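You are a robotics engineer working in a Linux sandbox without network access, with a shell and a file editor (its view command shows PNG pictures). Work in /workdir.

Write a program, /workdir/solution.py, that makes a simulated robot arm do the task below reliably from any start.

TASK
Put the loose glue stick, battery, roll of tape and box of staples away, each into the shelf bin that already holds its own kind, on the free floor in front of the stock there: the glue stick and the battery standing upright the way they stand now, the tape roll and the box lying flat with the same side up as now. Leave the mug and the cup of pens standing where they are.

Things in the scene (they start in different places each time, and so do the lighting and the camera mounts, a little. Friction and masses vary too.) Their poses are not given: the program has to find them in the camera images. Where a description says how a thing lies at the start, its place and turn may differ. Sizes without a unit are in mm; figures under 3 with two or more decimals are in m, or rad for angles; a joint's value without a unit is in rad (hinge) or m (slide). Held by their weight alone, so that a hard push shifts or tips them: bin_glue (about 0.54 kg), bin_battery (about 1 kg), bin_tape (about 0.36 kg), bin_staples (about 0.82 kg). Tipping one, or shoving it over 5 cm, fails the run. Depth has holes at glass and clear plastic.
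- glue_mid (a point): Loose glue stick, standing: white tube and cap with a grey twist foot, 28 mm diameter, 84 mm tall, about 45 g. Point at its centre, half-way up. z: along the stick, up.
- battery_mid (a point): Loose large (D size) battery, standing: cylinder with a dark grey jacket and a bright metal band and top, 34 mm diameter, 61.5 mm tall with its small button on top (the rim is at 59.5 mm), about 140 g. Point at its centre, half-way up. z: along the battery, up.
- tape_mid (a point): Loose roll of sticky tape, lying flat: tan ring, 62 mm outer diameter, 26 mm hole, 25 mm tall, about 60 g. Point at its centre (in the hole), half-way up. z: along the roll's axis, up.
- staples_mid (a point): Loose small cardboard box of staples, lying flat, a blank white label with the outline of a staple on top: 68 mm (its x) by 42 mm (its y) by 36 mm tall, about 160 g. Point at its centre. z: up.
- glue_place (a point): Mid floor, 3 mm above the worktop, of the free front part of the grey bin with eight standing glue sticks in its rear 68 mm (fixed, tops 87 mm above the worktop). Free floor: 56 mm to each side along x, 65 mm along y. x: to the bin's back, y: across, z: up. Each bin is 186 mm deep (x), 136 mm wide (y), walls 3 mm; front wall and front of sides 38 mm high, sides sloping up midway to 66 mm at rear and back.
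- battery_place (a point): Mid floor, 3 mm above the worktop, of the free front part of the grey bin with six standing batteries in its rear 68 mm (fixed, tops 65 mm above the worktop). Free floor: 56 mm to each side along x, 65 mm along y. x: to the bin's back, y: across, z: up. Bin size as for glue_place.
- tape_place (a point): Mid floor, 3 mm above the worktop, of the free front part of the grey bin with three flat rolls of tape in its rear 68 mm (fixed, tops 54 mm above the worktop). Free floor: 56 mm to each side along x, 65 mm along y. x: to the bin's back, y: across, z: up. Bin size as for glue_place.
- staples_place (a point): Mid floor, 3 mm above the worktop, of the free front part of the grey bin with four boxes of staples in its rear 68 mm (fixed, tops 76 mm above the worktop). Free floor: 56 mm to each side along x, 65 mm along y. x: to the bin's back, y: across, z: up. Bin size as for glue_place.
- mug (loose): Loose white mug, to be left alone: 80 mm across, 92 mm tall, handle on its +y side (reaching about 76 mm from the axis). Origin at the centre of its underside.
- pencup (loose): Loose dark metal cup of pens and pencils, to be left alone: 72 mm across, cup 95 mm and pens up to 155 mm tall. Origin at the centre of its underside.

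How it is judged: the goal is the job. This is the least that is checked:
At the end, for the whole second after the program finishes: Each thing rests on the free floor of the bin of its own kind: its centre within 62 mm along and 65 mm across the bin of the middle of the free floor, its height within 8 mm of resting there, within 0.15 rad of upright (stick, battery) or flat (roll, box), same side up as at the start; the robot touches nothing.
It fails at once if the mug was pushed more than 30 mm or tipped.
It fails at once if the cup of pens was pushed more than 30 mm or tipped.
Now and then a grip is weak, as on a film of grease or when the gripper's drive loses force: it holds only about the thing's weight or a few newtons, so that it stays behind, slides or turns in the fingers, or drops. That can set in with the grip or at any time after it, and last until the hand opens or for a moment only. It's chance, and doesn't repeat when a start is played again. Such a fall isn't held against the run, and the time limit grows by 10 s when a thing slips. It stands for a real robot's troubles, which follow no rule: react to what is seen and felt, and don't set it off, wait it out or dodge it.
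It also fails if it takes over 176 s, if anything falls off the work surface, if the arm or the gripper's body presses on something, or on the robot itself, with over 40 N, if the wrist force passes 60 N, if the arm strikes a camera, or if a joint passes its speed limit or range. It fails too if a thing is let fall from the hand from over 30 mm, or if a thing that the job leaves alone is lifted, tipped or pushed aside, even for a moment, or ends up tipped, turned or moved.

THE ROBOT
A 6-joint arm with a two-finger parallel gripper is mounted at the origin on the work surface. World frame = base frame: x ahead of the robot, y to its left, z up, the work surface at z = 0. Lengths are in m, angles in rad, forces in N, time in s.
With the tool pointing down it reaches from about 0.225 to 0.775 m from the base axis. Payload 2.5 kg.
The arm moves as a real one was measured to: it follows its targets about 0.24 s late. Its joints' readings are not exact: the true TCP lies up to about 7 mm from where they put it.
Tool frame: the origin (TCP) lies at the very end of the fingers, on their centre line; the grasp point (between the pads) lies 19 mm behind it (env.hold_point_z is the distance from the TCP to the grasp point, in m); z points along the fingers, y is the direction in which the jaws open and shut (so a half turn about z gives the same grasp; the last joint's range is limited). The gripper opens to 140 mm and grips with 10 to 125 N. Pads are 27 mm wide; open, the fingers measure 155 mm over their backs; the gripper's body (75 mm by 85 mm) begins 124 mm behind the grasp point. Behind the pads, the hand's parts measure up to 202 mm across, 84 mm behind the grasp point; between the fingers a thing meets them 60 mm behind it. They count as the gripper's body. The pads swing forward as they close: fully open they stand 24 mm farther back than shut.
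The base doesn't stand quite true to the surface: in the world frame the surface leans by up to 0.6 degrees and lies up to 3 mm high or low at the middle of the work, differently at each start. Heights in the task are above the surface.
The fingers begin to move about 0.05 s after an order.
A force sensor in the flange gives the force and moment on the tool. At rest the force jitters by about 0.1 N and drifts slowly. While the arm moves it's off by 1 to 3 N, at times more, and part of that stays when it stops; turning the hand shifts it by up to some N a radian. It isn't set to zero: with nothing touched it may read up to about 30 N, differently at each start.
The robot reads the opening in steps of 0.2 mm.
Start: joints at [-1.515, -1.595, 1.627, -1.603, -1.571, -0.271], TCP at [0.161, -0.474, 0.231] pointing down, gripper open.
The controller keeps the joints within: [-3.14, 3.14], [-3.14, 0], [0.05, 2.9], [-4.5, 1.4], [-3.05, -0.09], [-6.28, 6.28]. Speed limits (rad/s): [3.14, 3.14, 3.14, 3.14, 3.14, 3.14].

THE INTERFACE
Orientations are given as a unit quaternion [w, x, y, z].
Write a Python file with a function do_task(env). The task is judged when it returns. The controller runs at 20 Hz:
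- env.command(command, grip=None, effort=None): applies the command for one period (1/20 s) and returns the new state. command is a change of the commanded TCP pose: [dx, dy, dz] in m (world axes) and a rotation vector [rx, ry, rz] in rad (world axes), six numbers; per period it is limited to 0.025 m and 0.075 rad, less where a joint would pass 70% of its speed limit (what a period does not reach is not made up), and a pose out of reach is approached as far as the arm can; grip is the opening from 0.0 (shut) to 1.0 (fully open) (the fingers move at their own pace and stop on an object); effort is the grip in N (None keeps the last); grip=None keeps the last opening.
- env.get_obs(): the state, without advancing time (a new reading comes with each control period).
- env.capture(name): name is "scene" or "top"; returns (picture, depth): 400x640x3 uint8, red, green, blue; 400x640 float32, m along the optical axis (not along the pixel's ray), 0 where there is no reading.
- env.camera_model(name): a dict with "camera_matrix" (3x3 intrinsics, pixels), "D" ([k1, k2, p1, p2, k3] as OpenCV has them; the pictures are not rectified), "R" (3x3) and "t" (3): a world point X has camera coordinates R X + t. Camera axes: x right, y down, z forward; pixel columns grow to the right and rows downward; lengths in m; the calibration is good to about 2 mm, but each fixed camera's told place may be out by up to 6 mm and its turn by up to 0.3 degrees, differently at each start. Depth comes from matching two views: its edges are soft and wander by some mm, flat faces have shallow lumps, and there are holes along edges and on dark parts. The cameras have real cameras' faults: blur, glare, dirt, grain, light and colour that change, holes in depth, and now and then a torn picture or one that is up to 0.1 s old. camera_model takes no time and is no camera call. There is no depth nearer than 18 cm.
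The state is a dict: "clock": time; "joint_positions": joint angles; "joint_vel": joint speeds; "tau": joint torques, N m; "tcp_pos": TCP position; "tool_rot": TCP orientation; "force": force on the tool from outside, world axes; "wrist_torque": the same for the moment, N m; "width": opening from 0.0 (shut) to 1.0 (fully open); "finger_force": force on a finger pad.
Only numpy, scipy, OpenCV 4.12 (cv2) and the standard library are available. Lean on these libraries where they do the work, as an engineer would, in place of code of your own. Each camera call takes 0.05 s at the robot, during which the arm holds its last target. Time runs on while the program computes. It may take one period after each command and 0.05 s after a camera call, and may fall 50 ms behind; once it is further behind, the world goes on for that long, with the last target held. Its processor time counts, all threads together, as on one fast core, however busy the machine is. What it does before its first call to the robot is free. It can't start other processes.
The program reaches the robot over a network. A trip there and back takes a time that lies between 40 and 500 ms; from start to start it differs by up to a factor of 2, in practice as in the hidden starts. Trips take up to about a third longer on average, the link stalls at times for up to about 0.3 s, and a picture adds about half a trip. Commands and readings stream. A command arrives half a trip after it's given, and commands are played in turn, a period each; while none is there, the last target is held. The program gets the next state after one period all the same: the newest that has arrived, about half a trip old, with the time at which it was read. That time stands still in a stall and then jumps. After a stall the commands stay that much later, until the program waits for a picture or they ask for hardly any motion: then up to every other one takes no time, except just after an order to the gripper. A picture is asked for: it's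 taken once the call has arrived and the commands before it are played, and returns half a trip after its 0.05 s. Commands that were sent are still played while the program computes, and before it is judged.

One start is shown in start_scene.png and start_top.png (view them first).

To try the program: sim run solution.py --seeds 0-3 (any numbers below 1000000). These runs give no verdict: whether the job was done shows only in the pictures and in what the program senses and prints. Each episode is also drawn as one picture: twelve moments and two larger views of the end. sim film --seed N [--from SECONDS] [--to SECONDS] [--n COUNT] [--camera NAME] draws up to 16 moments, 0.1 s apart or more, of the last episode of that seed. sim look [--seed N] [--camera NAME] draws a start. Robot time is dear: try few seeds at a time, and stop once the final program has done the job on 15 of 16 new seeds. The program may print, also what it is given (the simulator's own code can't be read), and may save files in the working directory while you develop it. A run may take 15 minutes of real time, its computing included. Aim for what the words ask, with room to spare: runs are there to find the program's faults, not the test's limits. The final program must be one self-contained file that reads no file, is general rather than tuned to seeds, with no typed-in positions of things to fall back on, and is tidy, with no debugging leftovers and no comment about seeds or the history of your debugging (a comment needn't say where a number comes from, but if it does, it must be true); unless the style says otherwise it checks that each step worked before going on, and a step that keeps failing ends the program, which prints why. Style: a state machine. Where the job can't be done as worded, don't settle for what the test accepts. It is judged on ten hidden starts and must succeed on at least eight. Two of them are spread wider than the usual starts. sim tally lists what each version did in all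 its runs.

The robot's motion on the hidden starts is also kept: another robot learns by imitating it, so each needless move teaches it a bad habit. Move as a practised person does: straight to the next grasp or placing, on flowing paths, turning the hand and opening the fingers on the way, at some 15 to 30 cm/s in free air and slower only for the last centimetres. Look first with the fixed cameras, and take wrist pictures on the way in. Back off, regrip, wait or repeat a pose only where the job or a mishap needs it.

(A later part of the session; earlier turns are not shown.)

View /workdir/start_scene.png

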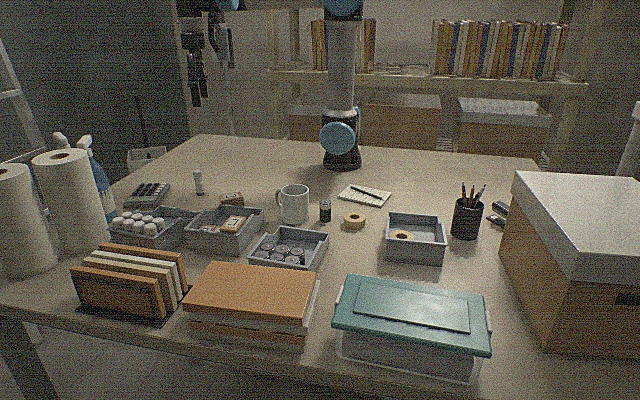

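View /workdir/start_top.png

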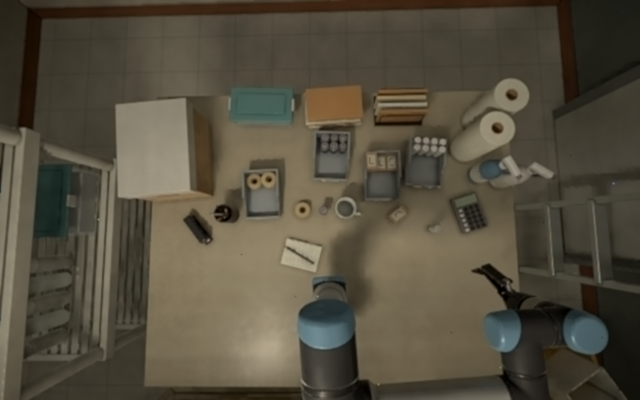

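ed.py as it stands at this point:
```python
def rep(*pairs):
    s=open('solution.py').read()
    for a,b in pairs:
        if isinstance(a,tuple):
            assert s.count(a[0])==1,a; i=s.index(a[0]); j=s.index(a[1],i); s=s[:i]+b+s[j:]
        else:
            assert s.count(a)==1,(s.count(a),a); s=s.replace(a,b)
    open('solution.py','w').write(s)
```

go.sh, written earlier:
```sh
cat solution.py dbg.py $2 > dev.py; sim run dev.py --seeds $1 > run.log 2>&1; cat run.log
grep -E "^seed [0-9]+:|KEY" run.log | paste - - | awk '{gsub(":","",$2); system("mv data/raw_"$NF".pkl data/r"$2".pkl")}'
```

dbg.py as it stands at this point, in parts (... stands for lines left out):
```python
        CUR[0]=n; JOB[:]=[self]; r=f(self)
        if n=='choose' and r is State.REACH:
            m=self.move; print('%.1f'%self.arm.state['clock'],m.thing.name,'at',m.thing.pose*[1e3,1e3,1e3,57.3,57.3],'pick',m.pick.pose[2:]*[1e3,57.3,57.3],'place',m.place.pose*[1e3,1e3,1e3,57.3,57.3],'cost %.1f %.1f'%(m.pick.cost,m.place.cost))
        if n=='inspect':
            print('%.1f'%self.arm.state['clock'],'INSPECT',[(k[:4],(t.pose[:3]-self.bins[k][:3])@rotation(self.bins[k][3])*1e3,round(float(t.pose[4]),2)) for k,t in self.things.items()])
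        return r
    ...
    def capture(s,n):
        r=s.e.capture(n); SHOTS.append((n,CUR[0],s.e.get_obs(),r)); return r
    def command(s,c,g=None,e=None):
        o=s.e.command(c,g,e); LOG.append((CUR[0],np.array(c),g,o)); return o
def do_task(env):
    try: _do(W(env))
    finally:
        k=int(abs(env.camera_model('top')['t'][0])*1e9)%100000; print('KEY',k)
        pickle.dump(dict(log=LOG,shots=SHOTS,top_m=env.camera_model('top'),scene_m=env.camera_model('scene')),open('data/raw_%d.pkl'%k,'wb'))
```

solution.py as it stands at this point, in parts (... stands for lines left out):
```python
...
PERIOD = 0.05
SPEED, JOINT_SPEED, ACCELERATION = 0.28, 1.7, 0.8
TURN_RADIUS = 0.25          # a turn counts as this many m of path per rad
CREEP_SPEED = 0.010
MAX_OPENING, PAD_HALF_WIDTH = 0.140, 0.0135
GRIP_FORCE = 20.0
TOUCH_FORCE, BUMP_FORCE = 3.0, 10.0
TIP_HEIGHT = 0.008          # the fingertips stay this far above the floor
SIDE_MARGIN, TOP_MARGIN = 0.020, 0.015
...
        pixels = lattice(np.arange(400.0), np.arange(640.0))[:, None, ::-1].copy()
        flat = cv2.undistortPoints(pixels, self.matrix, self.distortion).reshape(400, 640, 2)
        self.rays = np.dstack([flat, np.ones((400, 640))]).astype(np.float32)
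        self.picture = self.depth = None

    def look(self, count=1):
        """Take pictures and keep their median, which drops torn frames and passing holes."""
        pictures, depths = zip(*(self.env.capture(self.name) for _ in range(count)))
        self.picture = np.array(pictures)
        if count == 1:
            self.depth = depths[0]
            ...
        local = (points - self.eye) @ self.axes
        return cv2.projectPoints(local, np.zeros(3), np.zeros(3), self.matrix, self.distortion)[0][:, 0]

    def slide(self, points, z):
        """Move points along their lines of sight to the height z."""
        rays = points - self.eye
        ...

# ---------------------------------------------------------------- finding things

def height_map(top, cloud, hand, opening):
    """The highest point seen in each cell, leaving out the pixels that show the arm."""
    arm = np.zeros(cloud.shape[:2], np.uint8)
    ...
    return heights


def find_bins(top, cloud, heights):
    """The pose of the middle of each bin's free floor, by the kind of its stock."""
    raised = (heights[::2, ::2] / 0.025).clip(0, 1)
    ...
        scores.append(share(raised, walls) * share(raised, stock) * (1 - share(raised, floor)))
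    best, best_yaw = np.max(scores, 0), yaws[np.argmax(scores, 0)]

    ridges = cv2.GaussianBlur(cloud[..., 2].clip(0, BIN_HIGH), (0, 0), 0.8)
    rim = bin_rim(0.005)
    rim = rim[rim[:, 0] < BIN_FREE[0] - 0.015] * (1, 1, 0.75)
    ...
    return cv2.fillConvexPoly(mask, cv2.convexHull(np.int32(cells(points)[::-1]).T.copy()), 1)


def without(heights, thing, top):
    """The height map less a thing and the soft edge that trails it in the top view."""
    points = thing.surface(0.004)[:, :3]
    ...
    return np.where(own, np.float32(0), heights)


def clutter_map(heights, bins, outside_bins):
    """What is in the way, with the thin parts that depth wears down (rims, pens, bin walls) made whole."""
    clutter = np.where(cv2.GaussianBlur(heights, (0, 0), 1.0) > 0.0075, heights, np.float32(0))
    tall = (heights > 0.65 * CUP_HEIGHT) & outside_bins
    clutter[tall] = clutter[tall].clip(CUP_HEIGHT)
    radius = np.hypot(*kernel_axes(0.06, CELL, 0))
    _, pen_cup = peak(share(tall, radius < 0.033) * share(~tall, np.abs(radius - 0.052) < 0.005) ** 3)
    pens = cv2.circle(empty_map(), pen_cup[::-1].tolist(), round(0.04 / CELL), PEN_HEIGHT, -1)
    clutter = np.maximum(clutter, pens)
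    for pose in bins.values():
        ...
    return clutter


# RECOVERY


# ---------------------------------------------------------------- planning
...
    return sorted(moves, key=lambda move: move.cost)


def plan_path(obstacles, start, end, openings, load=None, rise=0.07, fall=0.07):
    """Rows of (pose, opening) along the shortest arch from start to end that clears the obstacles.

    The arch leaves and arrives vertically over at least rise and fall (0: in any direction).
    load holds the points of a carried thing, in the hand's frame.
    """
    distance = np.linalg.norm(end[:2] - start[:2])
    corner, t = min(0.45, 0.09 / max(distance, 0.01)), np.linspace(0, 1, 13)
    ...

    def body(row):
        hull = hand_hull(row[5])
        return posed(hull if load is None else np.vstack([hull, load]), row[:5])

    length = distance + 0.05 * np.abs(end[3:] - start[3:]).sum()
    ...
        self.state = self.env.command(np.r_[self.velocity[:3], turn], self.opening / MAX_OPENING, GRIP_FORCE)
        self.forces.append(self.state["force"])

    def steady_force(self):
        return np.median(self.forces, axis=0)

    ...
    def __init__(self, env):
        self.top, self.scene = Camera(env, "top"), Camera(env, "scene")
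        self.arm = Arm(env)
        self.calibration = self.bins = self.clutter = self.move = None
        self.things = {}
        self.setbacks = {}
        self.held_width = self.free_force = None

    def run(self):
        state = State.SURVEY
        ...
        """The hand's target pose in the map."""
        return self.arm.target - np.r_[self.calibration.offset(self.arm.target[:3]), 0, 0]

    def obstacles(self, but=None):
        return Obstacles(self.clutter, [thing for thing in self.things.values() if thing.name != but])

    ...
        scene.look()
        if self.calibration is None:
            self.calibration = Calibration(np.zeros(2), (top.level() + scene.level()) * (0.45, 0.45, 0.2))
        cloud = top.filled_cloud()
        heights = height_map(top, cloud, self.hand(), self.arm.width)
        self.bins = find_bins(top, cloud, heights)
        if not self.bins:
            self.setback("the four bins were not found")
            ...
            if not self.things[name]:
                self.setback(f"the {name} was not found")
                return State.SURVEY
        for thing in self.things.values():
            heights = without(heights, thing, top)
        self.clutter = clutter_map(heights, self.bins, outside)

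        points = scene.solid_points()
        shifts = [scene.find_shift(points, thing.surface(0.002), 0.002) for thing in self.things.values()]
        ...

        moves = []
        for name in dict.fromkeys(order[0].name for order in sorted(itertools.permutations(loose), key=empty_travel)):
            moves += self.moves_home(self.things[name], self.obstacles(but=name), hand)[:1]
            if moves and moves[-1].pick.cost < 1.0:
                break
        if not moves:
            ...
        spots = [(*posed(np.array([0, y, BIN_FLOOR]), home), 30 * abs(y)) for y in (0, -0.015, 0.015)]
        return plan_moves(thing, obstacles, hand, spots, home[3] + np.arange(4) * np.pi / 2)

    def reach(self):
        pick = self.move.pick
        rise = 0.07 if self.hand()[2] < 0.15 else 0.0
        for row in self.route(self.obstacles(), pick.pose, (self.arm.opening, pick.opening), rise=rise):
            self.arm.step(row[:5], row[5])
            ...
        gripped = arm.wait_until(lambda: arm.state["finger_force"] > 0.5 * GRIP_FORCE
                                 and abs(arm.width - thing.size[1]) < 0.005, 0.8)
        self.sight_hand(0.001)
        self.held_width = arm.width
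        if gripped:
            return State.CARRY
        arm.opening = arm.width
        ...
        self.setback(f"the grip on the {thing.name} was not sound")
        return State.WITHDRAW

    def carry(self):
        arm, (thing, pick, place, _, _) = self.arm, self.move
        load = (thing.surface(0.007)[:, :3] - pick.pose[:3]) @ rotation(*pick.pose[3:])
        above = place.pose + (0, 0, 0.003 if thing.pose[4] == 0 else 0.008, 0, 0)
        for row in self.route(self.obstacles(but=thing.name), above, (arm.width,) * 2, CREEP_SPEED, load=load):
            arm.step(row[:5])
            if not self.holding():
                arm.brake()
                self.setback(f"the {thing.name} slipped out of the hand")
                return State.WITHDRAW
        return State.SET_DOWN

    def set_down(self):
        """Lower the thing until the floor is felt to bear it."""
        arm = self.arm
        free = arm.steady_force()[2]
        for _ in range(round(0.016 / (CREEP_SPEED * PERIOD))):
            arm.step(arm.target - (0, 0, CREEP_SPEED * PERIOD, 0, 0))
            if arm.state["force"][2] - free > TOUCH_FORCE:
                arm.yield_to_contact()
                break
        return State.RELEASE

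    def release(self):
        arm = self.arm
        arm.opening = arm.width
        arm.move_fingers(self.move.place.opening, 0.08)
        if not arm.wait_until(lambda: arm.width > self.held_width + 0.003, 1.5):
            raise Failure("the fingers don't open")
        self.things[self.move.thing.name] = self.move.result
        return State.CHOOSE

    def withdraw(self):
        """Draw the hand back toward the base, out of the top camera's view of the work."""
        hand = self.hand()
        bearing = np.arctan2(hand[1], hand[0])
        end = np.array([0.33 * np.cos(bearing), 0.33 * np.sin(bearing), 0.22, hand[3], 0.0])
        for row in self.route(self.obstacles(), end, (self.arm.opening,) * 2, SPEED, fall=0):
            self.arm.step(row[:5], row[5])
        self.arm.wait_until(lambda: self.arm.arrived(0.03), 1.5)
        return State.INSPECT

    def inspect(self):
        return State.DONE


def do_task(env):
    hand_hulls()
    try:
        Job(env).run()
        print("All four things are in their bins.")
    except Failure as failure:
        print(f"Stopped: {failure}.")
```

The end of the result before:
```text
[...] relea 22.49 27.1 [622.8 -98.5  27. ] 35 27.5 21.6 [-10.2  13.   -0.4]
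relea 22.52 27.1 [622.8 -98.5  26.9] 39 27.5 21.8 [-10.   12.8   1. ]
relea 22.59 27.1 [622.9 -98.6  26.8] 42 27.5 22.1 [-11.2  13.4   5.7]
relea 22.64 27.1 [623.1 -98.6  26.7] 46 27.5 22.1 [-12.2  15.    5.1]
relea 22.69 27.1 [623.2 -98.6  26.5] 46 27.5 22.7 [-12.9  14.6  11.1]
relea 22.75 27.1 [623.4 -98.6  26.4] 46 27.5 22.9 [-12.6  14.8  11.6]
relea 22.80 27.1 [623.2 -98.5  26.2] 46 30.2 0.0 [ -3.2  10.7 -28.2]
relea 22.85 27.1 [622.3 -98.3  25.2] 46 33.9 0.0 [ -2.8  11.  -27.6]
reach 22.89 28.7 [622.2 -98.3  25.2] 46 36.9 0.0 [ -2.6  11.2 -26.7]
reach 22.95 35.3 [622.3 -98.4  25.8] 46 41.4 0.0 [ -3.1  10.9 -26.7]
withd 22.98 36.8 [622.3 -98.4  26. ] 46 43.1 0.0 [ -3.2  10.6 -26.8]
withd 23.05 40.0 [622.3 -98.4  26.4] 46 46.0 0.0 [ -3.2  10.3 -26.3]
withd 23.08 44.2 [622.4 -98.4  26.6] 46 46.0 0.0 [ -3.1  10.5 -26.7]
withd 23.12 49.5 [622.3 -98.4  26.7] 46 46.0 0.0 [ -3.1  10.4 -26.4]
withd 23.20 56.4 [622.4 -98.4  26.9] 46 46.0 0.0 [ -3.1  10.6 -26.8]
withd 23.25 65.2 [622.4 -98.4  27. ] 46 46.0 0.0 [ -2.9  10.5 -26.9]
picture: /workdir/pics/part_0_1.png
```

View /workdir/pics/part_0_1.png

View /workdir/pics/film_19_1.png

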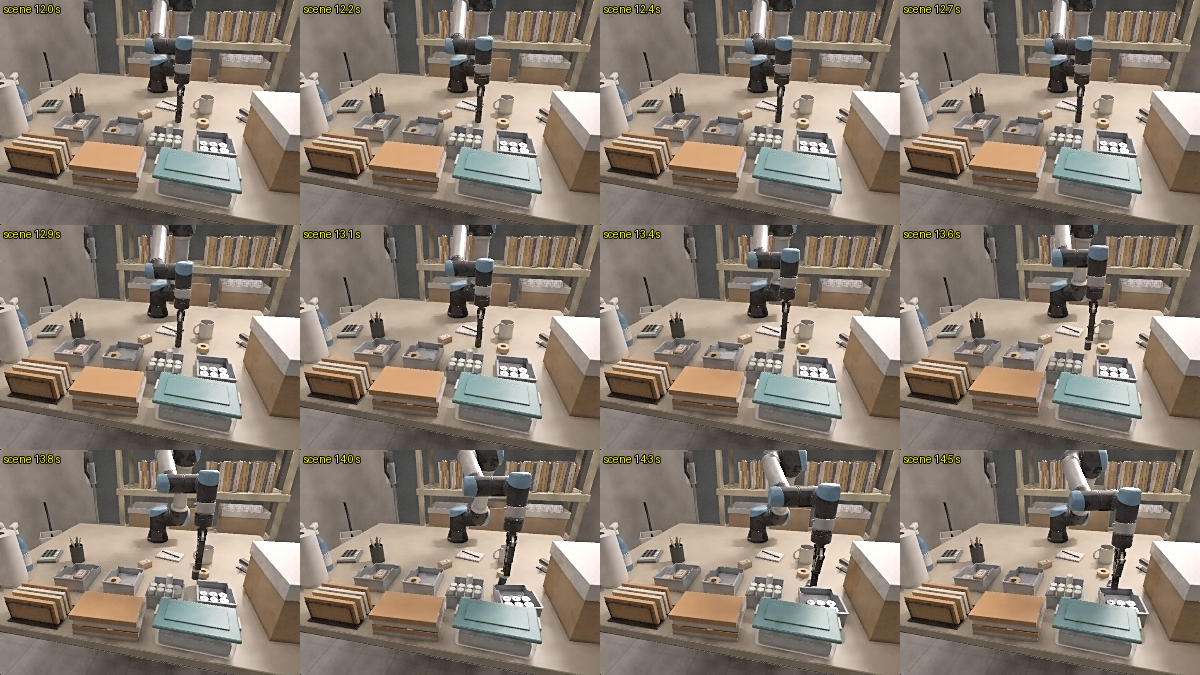

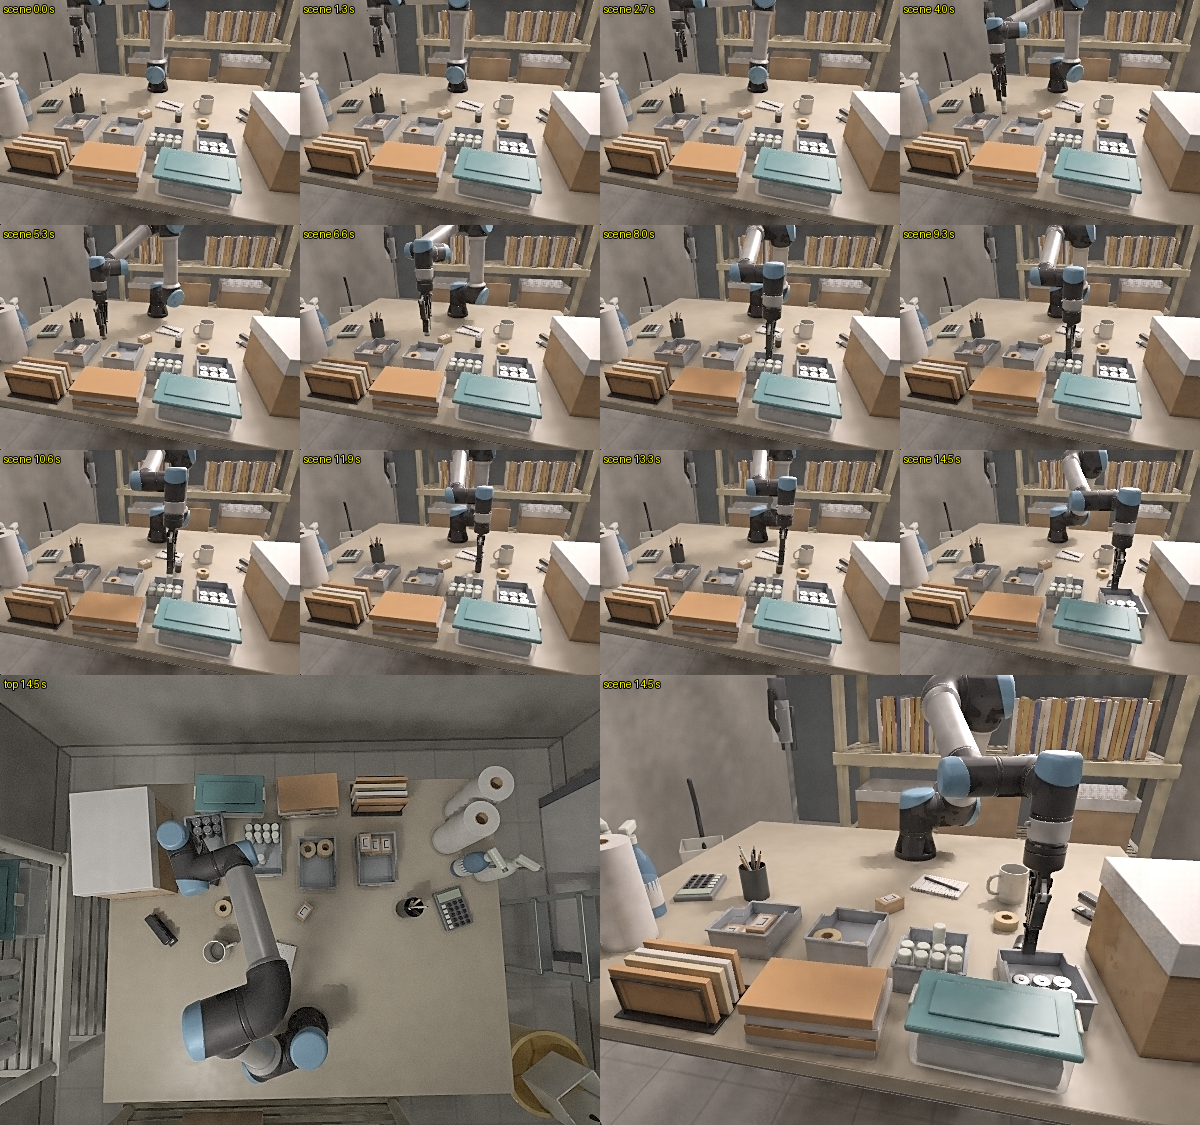

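```bash
cd /workdir; python3 - <<'E'
from ed import rep
rep((('def height_map','def find_bins'),
'''def arm_pixels(top, hand, opening):
    """The pixels of the top view that the arm may cover."""
    mask = np.zeros(top.depth.shape, np.uint8)
    spine = Posture(hand).spine
    pixels = top.project(spine).round().astype(int).tolist()
    for i, width in enumerate((0.20, 0.20, 0.21, 0.16, 0.17, 0.17, 0.13 + opening)):
        thickness = width * top.matrix[0, 0] / (top.eye[2] - spine[i:i + 2, 2].mean())
        cv2.line(mask, pixels[i], pixels[i + 1], 1, int(thickness))
    return mask > 0


def height_map(cloud):
    """The highest point seen in each cell."""
    dense = cv2.resize(cloud, None, fx=2, fy=2).reshape(-1, 3)
    heights = stamp(empty_map(), dense[dense[:, 2] > 0])
    heights[[0, -1]] = heights[:, [0, -1]] = 0
    return heights


'''),
('cv2.GaussianBlur(cloud[..., 2].clip(0, BIN_HIGH)','cv2.GaussianBlur(np.nan_to_num(cloud[..., 2]).clip(0, BIN_HIGH)'),
('''    _, pen_cup = peak(share(tall, radius < 0.033) * share(~tall, np.abs(radius - 0.052) < 0.005) ** 3)
''','''    cup_like = (heights > 0.4 * CUP_HEIGHT) & (grown(heights, 0.02) < PEN_HEIGHT + 0.015) & outside_bins
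    around = share(heights < 0.65 * CUP_HEIGHT, np.abs(radius - 0.052) < 0.005)
    _, pen_cup = peak(share(cup_like, radius < 0.025) * share(tall, radius < 0.038) * around ** 3)
'''),
(('def without','def clutter_map'),
'''def trace(thing, top):
    """The cells taken by a thing and by the soft edge that trails it in the top view."""
    points = thing.surface(0.004)[:, :3]
    return grown(hull_mask(np.vstack([points, top.slide(points, 0.0)])), 0.005) > 0


def erase(cloud, things, top):
    """The cloud with the bare worktop in place of the things."""
    taken = sum((trace(thing, top) for thing in things), empty_map()) > 0
    return np.where(taken[cells(np.nan_to_num(cloud))][..., None], top.slide(cloud, 0.0), cloud).astype(np.float32)


'''),
('# RECOVERY\n','''def find_stray(name, cameras, cloud, background, near):
    """A thing in any pose, as the patch that stands out most from the background cloud; None if none does."""
    kind, top = KINDS[name], cameras[0]
    rise = cloud[..., 2] - np.nan_to_num(background[..., 2])
    new = (rise > 0.012) & (cloud[..., 2] > 0.012) & (cloud[..., 2] < 0.16)
    new &= (np.hypot(cloud[..., 0], cloud[..., 1]) < 0.85) & (cloud[..., 0] > MAP_ORIGIN[0])
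    labels, count = ndimage.label(ndimage.binary_opening(new, np.ones((3, 3))))
    patches = [labels == label for label in range(1, count + 1)]
    patches = [patch for patch in patches if patch.sum() > 30]
    if not patches:
        return None
    patch = max(patches, key=lambda p: rise[p].clip(0, 0.04).sum()
                / (0.3 + np.linalg.norm(cloud[p][:, :2].mean(0) - near[:2])))

    face = cloud[ndimage.binary_erosion(patch, np.ones((3, 3)))]
    level = np.percentile(face[:, 2], 65)
    floor = np.median(np.nan_to_num(background[patch][:, 2])).clip(0)
    outline = top.slide(cloud[patch], level - 0.3 * min(kind.size))[:, :2]
    middle, yaw = outline.mean(0), long_axis(outline)
    breadth, length = np.sqrt(12 * np.linalg.eigvalsh(np.cov(outline.T)))
    terms = np.c_[face[:, :2] - middle, np.ones(len(face))]
    slope = np.linalg.lstsq(terms, face[:, 2], rcond=None)[0][:2]

    def lean(toward):
        angle = -np.arctan(slope @ (np.cos(toward), np.sin(toward)))
        return angle if abs(angle) > 0.2 else 0.0

    size, (long, wide, high) = kind.size, kind.size
    if kind.hole:
        if breadth < 0.036:
            yaw, tilt = yaw + np.pi / 2, np.pi / 2
        else:
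            yaw = np.arctan2(-slope[1], -slope[0])
            tilt = lean(yaw)
    elif kind.round:
        standing = length < 1.45 * breadth and level - floor > (high + wide) / 2
        tilt = 0.0 if standing else np.pi / 2 + lean(yaw)
    elif length < 0.055 and level - floor > 0.055:
        yaw, tilt = yaw + np.pi / 2, np.pi / 2
    elif abs(lean(yaw)) > abs(lean(yaw + np.pi / 2)):
        tilt = lean(yaw)
    else:
        size, yaw = (wide, long, high), yaw + np.pi / 2
        tilt = lean(yaw) or (np.pi / 2 if level - floor > (wide + high) / 2 else 0.0)

    thickness = size[2] if abs(tilt) < np.pi / 4 else size[0]
    thing = Thing(name, size, np.r_[middle, level - thickness / 2, yaw, tilt])
    if tilt in (0.0, np.pi / 2) and abs(level - floor - thickness) < 0.006:
        thing.pose[2] = floor + thickness / 2
    if abs(tilt) > np.pi / 4 and not kind.hole and top_end_lightness(thing, cameras) < 0:
        thing.pose[3:] = yaw + np.pi, np.pi - tilt
    return thing


def top_end_lightness(thing, cameras):
    """How much lighter a fallen thing's supposed top is than its foot. Cap, metal band and label are light."""
    surface = thing.surface(0.002)
    along = (surface[:, :3] - thing.pose[:3]) @ rotation(*thing.pose[3:])[:, 2] / (thing.size[2] / 2)
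    total = 0.0
    for camera in cameras:
        light = camera.lightness(surface)
        head, foot = (light[np.isfinite(light) & (np.abs(along - end) < 0.2)] for end in (0.75, -0.75))
        if min(len(head), len(foot)) > 10:
            total += np.log(head.mean() / foot.mean())
    return total
'''),
('''    def slide(self''','''    def lightness(self, surface):
        """How light each point of a surface looks; NaN where it is hidden or turned away."""
        sight = self.eye - surface[:, :3]
        column, row = self.project(surface[:, :3]).round().astype(int).clip(0, (639, 399)).T
        facing = (sight * surface[:, 3:]).sum(1) > 0.7 * np.linalg.norm(sight, axis=1)
        seen = np.abs(self.depth[row, column] + sight @ self.axes[:, 2]) < 0.015
        return np.where(facing & seen, self.pictures[:, row, column].mean((0, 2)) + 1, np.nan)

    def slide(self'''),
('self.picture = self.depth','self.pictures = self.depth'),('self.picture = np','self.pictures = np'),
('Take pictures and keep their median, which','Take pictures and keep their median depth, which'),
('load=None, rise','load=None, sag=0.0, rise'),
("in the hand's frame.\n","in the hand's frame; it may hang lower by sag.\n"),
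('np.vstack([hull, load])','np.vstack([hull, load - sag * rotation(*row[3:5])[2]])'),
('CREEP_SPEED = 0.010','LANDING_SPEED, CREEP_SPEED = 0.014, 0.004'),
('GRIP_FORCE = 20.0','GRIP_FORCE = 14.0'),('TOUCH_FORCE, BUMP_FORCE = 3.0, 10.0','TOUCH_FORCE, BUMP_FORCE = 2.5, 10.0'),
('''        cloud = top.filled_cloud()
        heights = height_map(top, cloud, self.hand(), self.arm.width)
''','''        cloud = self.top_cloud()
        heights = height_map(cloud)
'''),
('''        for thing in self.things.values():
            heights = without(heights, thing, top)
        self.clutter = clutter_map(heights, self.bins, outside)
''','''        self.background = erase(cloud, self.things.values(), top)
        self.clutter = clutter_map(height_map(self.background), self.bins, outside)
'''),
('self.calibration = self.bins = self.clutter','self.calibration = self.bins = self.background = self.clutter'),
('''self.held_width = self.free_force = None
''','''self.held_width = None
        self.grip_in_doubt = False
        self.hidden = None      # where a thing was last known to be, if the last look missed it
'''),
('''    def obstacles(self''','''    def top_cloud(self):
        """The points of the top camera's last view; NaN where the arm is in the way."""
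        cloud = self.top.filled_cloud()
        cloud[arm_pixels(self.top, self.hand(), self.arm.width)] = np.nan
        return cloud

    def obstacles(self'''),
('''            moves += self.moves_home(self.things[name], self.obstacles(but=name), hand)[:1]
''','''            thing, obstacles = self.things[name], self.obstacles(but=name)
            options = self.moves_home(thing, obstacles, hand)[:1]
            if thing.pose[4] and (not options or options[0].pick.cost > 2.5):
                options += self.moves_aside(thing, obstacles, hand)
            moves += sorted(options, key=lambda move: move.pick.cost)[:1]
'''),
('''    def reach(self):''','''    def moves_aside(self, thing, obstacles, hand):
        """A move, if there is one, that lays a fallen thing on open worktop where it can be stood up."""
        room = ndimage.distance_transform_edt(obstacles.layers[0] < 0) * CELL
        grid = lattice(span(0.3, 0.55, 0.025), span(-0.4, 0.4, 0.025))
        grid = grid[np.hypot(*grid.T) > 0.38]
        cost = 2 * np.linalg.norm(grid - thing.pose[:2], axis=1) + 40 * (0.1 - room[cells(grid)]).clip(0)
        spots = [(*grid[i], 0.0, cost[i]) for i in np.argsort(cost)[:12:4]]
        rest_tilt = np.pi / 2 if abs(thing.pose[4]) > np.pi / 4 else 0.0
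        moves = plan_moves(thing, obstacles, hand, spots, np.arange(8) * np.pi / 4, rest_tilt)
        tried = set()
        for move in moves:
            if tuple(move.result.pose) not in tried:
                tried.add(tuple(move.result.pose))
                if any(then.pick.cost < 1.0 for then in self.moves_home(move.result, obstacles, hand)[:1]):
                    return [move]
        return []

    def reach(self):'''),
('''        rise = 0.07 if''','''        self.arm.forget_forces()
        rise = 0.07 if'''),
('''    def steady_force''','''    def forget_forces(self):
        self.forces.extend([self.state["force"]] * self.forces.maxlen)

    def steady_force'''),
(('    def carry(self):','def do_task'),
'''    def carry(self):
        """Bring the thing to its place; stop short of it if the thing may have slid down the fingers."""
        arm, (thing, pick, place, _, _) = self.arm, self.move
        load = (thing.surface(0.007)[:, :3] - pick.pose[:3]) @ rotation(*pick.pose[3:])
        slide = load[:, 2].max()
        end = place.pose + (0, 0, 0.005 if thing.pose[4] else 0.0, 0, 0)
        rows = self.route(self.obstacles(but=thing.name), end, (arm.width,) * 2, LANDING_SPEED,
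                          load=load, sag=slide - 0.008, rise=0.04 + slide, fall=0.05 + slide)
        for count, row in enumerate(rows):
            arm.step(row[:5])
            if not self.holding():
                return self.lose_thing()
            if abs(arm.width - self.held_width) > 0.0005 or arm.state["finger_force"] < 0.6 * GRIP_FORCE:
                self.grip_in_doubt = True
            if count > 2 * arm.forces.maxlen and arm.bumped():
                arm.yield_to_contact(0.01)
                self.setback(f"the {thing.name} ran into something")
                self.grip_in_doubt = True
                return State.CARRY
            left = row[:5] - rows[-1, :5]
            if self.grip_in_doubt and left[2] < slide + 0.025 and np.abs(left[[0, 1, 3, 4]]).max() < 0.004:
                arm.brake()
                break
        return State.SET_DOWN

    def lose_thing(self):
        self.arm.brake()
        self.lost = self.things.pop(self.move.thing.name)._replace(pose=self.hand())
        self.setback(f"the {self.lost.name} slipped out of the hand")
        return State.WITHDRAW

    def set_down(self):
        """Lower the thing until the floor is felt to bear it."""
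        arm, place = self.arm, self.move.place.pose
        free = arm.steady_force()[2]
        lowest = place[2] - (0.008 if self.move.thing.pose[4] else 0.005)

        def touching():
            return arm.state["force"][2] - free > TOUCH_FORCE

        while not touching() and self.holding() and self.hand()[2] > lowest:
            speed = LANDING_SPEED if self.hand()[2] > place[2] + 0.005 else CREEP_SPEED
            arm.step(arm.target - (0, 0, speed * PERIOD, 0, 0))
        if not self.holding():
            return self.lose_thing()
        if arm.wait_until(touching, 0.5):
            arm.opening = arm.width
            arm.yield_to_contact()
        else:
            self.setback(f"the {self.move.thing.name} was not felt to land")
            self.grip_in_doubt = True
        return State.RELEASE

    def release(self):
        """Let go. If the thing may not have come to rest as planned, look before going on."""
        arm, move = self.arm, self.move
        arm.opening = arm.width
        arm.move_fingers(move.place.opening, 0.08)
        if not arm.wait_until(lambda: arm.width > self.held_width + 0.003, 1.5):
            raise Failure("the fingers don't open")
        self.things[move.thing.name] = move.result
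        return State.WITHDRAW if self.grip_in_doubt or not self.is_home(move.result) else State.CHOOSE

    def withdraw(self):
        """Draw the hand back toward the base, out of the top camera's view of the work."""
        hand = self.hand()
        bearing = np.arctan2(hand[1], hand[0])
        if self.lost:
            bearing = -1.0 if self.view_blocked == (bearing > 0) else 1.0
        end = np.array([0.36 * np.cos(bearing), 0.36 * np.sin(bearing), 0.2, hand[3], 0.0])
        rise = 0.07 if hand[2] < 0.15 else 0.0
        for row in self.route(self.obstacles(), end, (self.arm.opening,) * 2, SPEED, rise=rise, fall=0):
            self.arm.step(row[:5], row[5])
        if not self.arm.wait_until(lambda: self.arm.arrived(0.04), 1.5):
            raise Failure("the arm doesn't follow its targets")
        return State.INSPECT

    def inspect(self):
        """Check each thing where it should stand, and search the worktop for one that isn't there."""
        self.top.look(3)
        cloud = self.top_cloud()
        heights = height_map(cloud)
        strays = [self.lost] if self.lost else []
        for name, thing in list(self.things.items()):
            near = cv2.circle(empty_map(), np.array(cells(thing.pose))[::-1].tolist(), round(0.03 / CELL), 1, -1)
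            self.things[name] = None if thing.pose[4] else find_upright(name, self.top, cloud, heights, near)
            if not self.things[name]:
                strays.append(thing)
                del self.things[name]
        if strays:
            self.scene.look(2)
        self.lost, self.view_blocked = None, False
        for thing in strays:
            rest = erase(cloud, self.things.values(), self.top)
            found = find_stray(thing.name, (self.top, self.scene), rest, self.background, thing.pose)
            if found:
                self.things[thing.name] = found
            else:
                self.lost, self.view_blocked = thing, True
                self.setback(f"the {thing.name} can't be seen")
        if self.lost:
            return State.WITHDRAW
        return State.DONE if all(map(self.is_home, self.things.values())) else State.CHOOSE


'''),
('''        self.hidden = None      # where a thing was last known to be, if the last look missed it
''','''        self.lost = None
        self.view_blocked = False
'''),
('''        self.held_width = arm.width
''','''        self.held_width, self.grip_in_doubt = arm.width, False
'''))
s=open('dbg.py').read()
s=s.replace("LOG.append((CUR[0],np.array(c),g,o)); return o","""LOG.append((CUR[0],np.array(c),g,o))
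        if CUR[0] in('carry','set_down') and len(LOG)>1:
            p=LOG[-2][3]
            if abs(p['width']-o['width'])>.0005 or abs(p['finger_force']-o['finger_force'])>1.5: print('        %.2f %s z %.0f w %.1f>%.1f F %.1f'%(o['clock'],CUR[0],o['tcp_pos'][2]*1e3,p['width']*140,o['width']*140,o['finger_force']))
        return o""")
s=s.replace("        if n=='inspect':","        if n=='set_down': print('      landed %.1f w %.1f'%((self.hand()[2]-self.move.place.pose[2])*1e3,self.held_width*1e3),'DOUBT'*self.grip_in_doubt)\n        if n=='inspect':")
open('dbg.py','w').write(s)
E
OMP_NUM_THREADS=1 python3 off.py $(seq 0 13) | grep -o "things.*"; bash go.sh 0-5
```

View /workdir/a.png

```text
things [(0.74, 0.23), (0.88, 0.38), (0.77, 0.17), (0.94, 0.28)] t 0.75 0.02 0.01
things [(0.76, 0.23), (0.91, 0.49), (0.69, 0.18), (0.88, 0.24)] t 0.74 0.02 0.01
things [(0.61, 0.27), (0.66, 0.32), (0.74, 0.21), (0.93, 0.22)] t 0.76 0.02 0.01
things [(0.76, 0.22), (0.91, 0.37), (0.85, 0.18), (0.86, 0.24)] t 0.75 0.02 0.01
things [(0.77, 0.21), (0.75, 0.39), (0.88, 0.17), (0.9, 0.24)] t 0.75 0.02 0.01
things [(0.79, 0.32), (0.7, 0.43), (0.82, 0.17), (0.89, 0.24)] t 0.75 0.02 0.01
things [(0.8, 0.2), (0.75, 0.4), (0.85, 0.16), (0.92, 0.22)] t 0.76 0.02 0.01
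things [(0.75, 0.22), (0.83, 0.41), (0.94, 0.18), (0.87, 0.25)] t 0.76 0.02 0.01
things [(0.74, 0.25), (0.85, 0.33), (0.85, 0.19), (0.85, 0.24)] t 0.76 0.02 0.01
things [(0.68, 0.21), (0.84, 0.42), (0.7, 0.16), (0.86, 0.23)] t 0.77 0.02 0.01
things [(0.61, 0.24), (0.76, 0.33), (0.82, 0.18), (0.88, 0.24)] t 0.78 0.02 0.01
things [(0.66, 0.22), (0.89, 0.3), (0.82, 0.17), (0.94, 0.28)] t 0.77 0.02 0.01
things [(0.78, 0.25), (0.95, 0.36), (0.89, 0.19), (0.92, 0.24)] t 0.78 0.02 0.01
things [(0.68, 0.2), (0.76, 0.39), (0.78, 0.18), (0.9, 0.25)] t 0.76 0.02 0.01
seed 0: ran (40.15 s, 1.23 s of it while the program computed)
  peaks (forces smoothed over 0.04 s; joint_speed as a share of its limit): {'wrist_N': 21.47, 'joint_speed': 0.23}
  printed:
          sight [-8.1  0.6 -5.9] innov [-1.8  1.1 -5. ]
    0.0 tape roll at [477.6  58.6  12.5 130.    0. ] pick [  4.6 310.   -0. ] place [596.9 388.9   7.6 366.7  -0. ] cost 0.0 0.8
          sight [-7.4 -6.7  1. ] innov [-0.3 -6.7  0.5]
            6.42 carry z 6 w 60.2>60.0 F 14.2
          landed -1.3 w 60.2 
    9.9 box of staples at [ 378.8  396.5   18.  -152.7    0. ] pick [ 6.7 27.4 -0. ] place [638.7 199.    9.7 360.   -0. ] cost 0.0 0.0
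          sight [-5.3 -5.5  3.3] innov [ 1.9  0.8 -1. ]
            13.14 carry z 11 w 42.4>42.6 F 14.0
            13.19 carry z 11 w 42.6>42.4 F 14.0
            15.73 set_down z 13 w 42.4>42.6 F 14.2
          landed 1.4 w 42.4 
    16.1 glue stick at [379.7 208.1  42.    0.    0. ] pick [25.  0.  0.] place [629.5 -92.2  28.    3.3   0. ] cost 0.0 0.0
          sight [-6.  -6.3  2.7] innov [ 0.4 -0.5  0.8]
            20.49 carry z 134 w 27.5>27.7 F 6.7
            20.55 carry z 135 w 27.7>27.9 F 4.3
            20.60 carry z 136 w 27.9>27.5 F 16.8
          landed 4.0 w 27.5 DOUBT
    28.1 INSPECT [('glue', array([ 7.9, -9.9, 42. ]), 0.0), ('batt', array([-16.6, 331.1,  30. ]), 0.0), ('tape', array([ 3.4,  1.8, 12.5]), 0.0), ('box ', array([ 2.6, -0.5, 18. ]), 0.0)]
    28.1 battery at [573.6  62.7  30.    0.    0. ] pick [13.  0.  0.] place [ 600.5 -267.7   16.     1.8    0. ] cost 0.0 0.0
          sight [-8.3 -5.4  1.9] innov [-1.5  0.8  0.9]
          landed 0.5 w 33.4 
    37.8 INSPECT [('glue', array([ 8.3, -9.5, 42. ]), 0.0), ('batt', array([-0.7, -1.6, 30. ]), 0.0), ('tape', array([ 2.7,  1.4, 12.5]), 0.0), ('box ', array([ 3.1,  0.2, 18. ]), 0.0)]
    All four things are in their bins.
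    KEY 74066
seed 1: ran (31.51 s, 1.07 s of it while the program computed)
  peaks (forces smoothed over 0.04 s; joint_speed as a share of its limit): {'wrist_N': 29.83, 'joint_speed': 0.32}
  printed:
          sight [  2.7 -11.4  -1.7] innov [ 0.1 -6.1 -0.5]
    0.0 glue stick at [ 427.2 -218.6   42.    90.     0. ] pick [ 25. 270.  -0.] place [622.3 163.5  28.  268.9  -0. ] cost 0.0 0.0
          sight [  0.9 -11.   -4.6] innov [-1.7 -2.2 -2.2]
          landed 0.3 w 27.5 
    8.9 battery at [431.7 191.6  30.   90.    0. ] pick [ 13. 270.  -0.] place [614.3 353.1  16.  272.9  -0. ] cost 0.0 0.0
          sight [  3.3 -11.7  -1.7] innov [ 2.2 -1.7  1.1]
          landed -1.6 w 33.4 
    15.0 tape roll at [445.1 318.5  12.5 130.    0. ] pick [  4.6 310.   -0. ] place [568.5 -37.3   7.6 358.9  -0. ] cost 0.0 0.4
          sight [  4.8 -15.6  -0.7] innov [ 1.5 -4.3  0.6]
          landed 2.4 w 59.8 
    21.2 box of staples at [425.2  15.1  18.  135.9   0. ] pick [  6.7 315.9  -0. ] place [ 581.7 -263.1    9.7  361.6   -0. ] cost 0.0 0.0
          sight [  3.4 -14.4  -2.1] innov [ 0.8 -2.   0.6]
          landed 1.8 w 42.8 
    29.1 INSPECT [('glue', array([ 1.5,  4.7, 42. ]), 0.0), ('batt', array([-0.,  3., 30.]), 0.0), ('tape', array([ 5.3, -0.5, 12.5]), 0.0), ('box ', array([ 2. , -1.4, 18. ]), 0.0)]
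    All four things are in their bins.
    KEY 23899
seed 2: ran (34.79 s, 1.02 s of it while the program computed)
  peaks (forces smoothed over 0.04 s; joint_speed as a share of its limit): {'wrist_N': 23.41, 'joint_speed': 0.34}
  printed:
          sight [-12.1  -1.4  -8.9] innov [-6.8 -3.  -2.7]
    0.0 box of staples at [ 403.5 -283.1   18.    47.5    0. ] pick [  6.7 227.5  -0. ] place [605.1 -38.2   9.7 185.3  -0. ] cost 0.0 0.0
          sight [-10.   -0.5  -6.6] innov [-0.8 -0.4 -1.6]
          landed 0.3 w 41.4 
    9.2 glue stick at [ 496.9 -145.8   42.     0.     0. ] pick [ 25. 180.  -0.] place [504.4 162.1  28.  176.8  -0. ] cost 0.0 0.0
          sight [-9.8 -3.1 -3.3] innov [-0.1 -2.8  1.5]
          landed -2.2 w 27.5 
    15.9 tape roll at [450.   19.3  12.5   0.    0. ] pick [  4.6 180.   -0. ] place [ 609.7 -248.5    7.6  185.1   -0. ] cost 0.0 0.8
          sight [-10.4  -4.1  -1.8] innov [-0.8 -1.8  0.4]
          landed 1.1 w 61.1 
    21.9 battery at [ 506.2 -306.    30.     0.     0. ] pick [ 13. 180.  -0.] place [569.5 363.3  16.  181.   -0. ] cost 0.0 0.0
          sight [-11.1  -2.6  -3.8] innov [-1.2 -0.9  1.8]
          landed -2.9 w 33.4 
    32.3 INSPECT [('glue', array([-0.7,  3.7, 42. ]), 0.0), ('batt', array([-0.8,  4.1, 30. ]), 0.0), ('tape', array([ 2.6, -0.2, 12.5]), 0.0), ('box ', array([-0.9,  3.4, 18. ]), 0.0)]
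    All four things are in their bins.
    KEY 71418
seed 3: ran (33.42 s, 1.07 s of it while the program computed)
  peaks (forces smoothed over 0.04 s; joint_speed as a share of its limit): {'wrist_N': 31.29, 'joint_speed': 0.25}
  printed:
          sight [ -8.8   5.  -10.5] innov [-8.4  3.1 -6.3]
    0.0 glue stick at [ 376.2 -324.2   42.   100.     0. ] pick [ 25. 280.  -0.] place [ 618.  -170.8   28.   263.5   -0. ] cost 0.1 0.0
          sight [-7.4  5.6 -7.4] innov [-2.   1.9 -1.7]
          landed 1.5 w 27.5 
    8.7 tape roll at [ 456.  -125.6   12.5   70.     0. ] pick [  4.6 250.   -0. ] place [ 490.7 -333.7    7.6  175.4   -0. ] cost 0.0 0.8
          sight [-5.1  4.4 -5.8] innov [ 1.7 -0.9  0.3]
          landed 0.0 w 61.8 
    15.2 box of staples at [461.   69.8  18.  190.6   0. ] pick [  3.8 190.6   0. ] place [506.3 361.2   6.8 186.6   0. ] cost 0.0 1.5
          sight [-3.2 -0.2 -3.9] innov [ 1.6 -4.4  1.4]
          landed -1.2 w 67.6 
    22.3 battery at [323.3 318.9  30.   30.    0. ] pick [ 13. 210.  -0.] place [573.  136.8  16.  179.3  -0. ] cost 0.1 0.0
          sight [-0.9  0.2 -4.5] innov [1.4 0.5 0.1]
          landed 0.3 w 33.4 
    30.8 INSPECT [('glue', array([-0.9,  4.5, 42. ]), 0.0), ('batt', array([ 1.8,  3.3, 30. ]), 0.0), ('tape', array([-3.1, -0.5, 12.5]), 0.0), ('box ', array([ 3.2,  2.8, 18. ]), 0.0)]
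    All four things are in their bins.
    KEY 93848
seed 4: ran (31.37 s, 0.97 s of it while the program computed)
  peaks (forces smoothed over 0.04 s; joint_speed as a share of its limit): {'wrist_N': 24.08, 'joint_speed': 0.33}
  printed:
          sight [2.2 5.2 1.4] innov [ 0.6  5.4 -1.5]
    0.0 battery at [ 390.8 -204.5   30.   100.     0. ] pick [ 13. 280.  -0.] place [ 640.6 -309.6   16.   274.7   -0. ] cost 0.0 0.0
          sight [2.  0.8 1.3] innov [ 0.1 -2.1  1. ]
          landed -0.2 w 33.4 
    7.9 box of staples at [ 399.6 -289.3   18.   163.     0. ] pick [  6.7 343.   -0. ] place [619.  -65.9   9.7 360.6  -0. ] cost 0.0 0.0
          sight [ 2.9 -0.3  0.7] innov [ 0.8 -1.4 -0.5]
          landed 0.2 w 41.4 
    14.3 tape roll at [487.7 -89.4  12.5   0.    0. ] pick [4.6 0.  0. ] place [553.7 366.7   7.6  -3.2   0. ] cost 0.0 0.4
          sight [ 3.4 -1.5  1.3] innov [ 1.1 -1.6  0.9]
          landed -0.9 w 59.8 
    20.8 glue stick at [386.2 422.9  42.    0.    0. ] pick [25.  0.  0.] place [621.4 116.   28.    0.6   0. ] cost 0.0 0.0
          sight [ 8.9 -3.5 -0.8] innov [ 6.  -2.1 -2.4]
          landed 1.4 w 27.5 
    29.2 INSPECT [('glue', array([ 8.8,  1.9, 42. ]), 0.0), ('batt', array([ 3.8, -1.5, 30. ]), 0.0), ('tape', array([-1.8,  7.6, 12.5]), 0.0), ('box ', array([ 2.6,  1.3, 18. ]), 0.0)]
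    All four things are in their bins.
    KEY 25627
seed 5: ran (43.4 s, 1.31 s of it while the program computed)
  peaks (forces smoothed over 0.04 s; joint_speed as a share of its limit): {'wrist_N': 16.52, 'joint_speed': 0.32}
  printed:
          sight [ -4.1  -1.8 -10.5] innov [-5.1 -0.7 -6.4]
    0.0 tape roll at [ 405.6 -163.7   12.5  150.     0. ] pick [  4.6 330.   -0. ] place [ 540.5 -173.4    7.6  353.9   -0. ] cost 0.0 0.8
          sight [-2.  -3.7 -6.5] innov [-0.1 -2.2 -1.2]
    9.5 s: the tape roll was not felt to land
          landed -5.2 w 59.8 DOUBT
    11.4 s: the glue stick can't be seen
    11.4 INSPECT [('batt', array([-137.5, -123.6,   30. ]), 0.0), ('tape', array([ 5.2, -0.7, 12.5]), 0.0), ('box ', array([-138.8, -102.2,   18. ]), 0.0)]
    15.3 INSPECT [('batt', array([-138.1, -125.8,   30. ]), 0.0), ('tape', array([ 5.1, -1.8, 12.5]), 0.0), ('box ', array([-138.8, -101.5,   18. ]), 0.0), ('glue', array([-139.3, -236.5,   42. ]), 0.0)]
    15.3 glue stick at [ 429.3 -230.4   42.   175.4    0. ] pick [ 25.  355.4  -0. ] place [559.7  11.2  28.  362.2  -0. ] cost 0.0 0.0
          sight [-2.5 -2.2 -2.9] innov [-0.5  1.3  4. ]
          landed -1.9 w 27.5 
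    24.9 battery at [456.  101.7  30.    0.    0. ] pick [13.  0.  0.] place [604.1 215.6  16.   -4.8   0. ] cost 0.0 0.0
          sight [-0.8 -6.2 -2.9] innov [ 1.  -3.1 -0.5]
          landed 0.4 w 33.4 
    30.3 box of staples at [413.7 286.1  18.   68.2   0. ] pick [ 6.7 68.2  0. ] place [554.  385.5   9.7  -0.8   0. ] cost 0.0 0.0
          sight [ 0.7 -3.  -2. ] innov [ 1.2  3.  -0.5]
            34.06 carry z 6 w 41.9>41.2 F 19.8
            34.17 carry z 9 w 41.2>41.7 F 11.4
            34.22 carry z 10 w 41.7>41.4 F 16.2
          landed 3.2 w 41.9 DOUBT
    40.9 INSPECT [('batt', array([ 2.1,  0.6, 30. ]), 0.0), ('tape', array([ 4.2, -0.7, 12.5]), 0.0), ('box ', array([ 6.7,  5.2, 18. ]), 0.0), ('glue', array([ 3.2,  0.4, 42. ]), 0.0)]
    All four things are in their bins.
    KEY 36846
seed 0 drawn, picture: /workdir/pics/film_25_0.png
seed 1 drawn, picture: /workdir/pics/film_25_1.png
seed 2 drawn, picture: /workdir/pics/film_25_2.png
seed 3 drawn, picture: /workdir/pics/film_25_3.png
seed 4 drawn, picture: /workdir/pics/film_25_4.png
seed 5 drawn, picture: /workdir/pics/film_25_5.png
6 run
```

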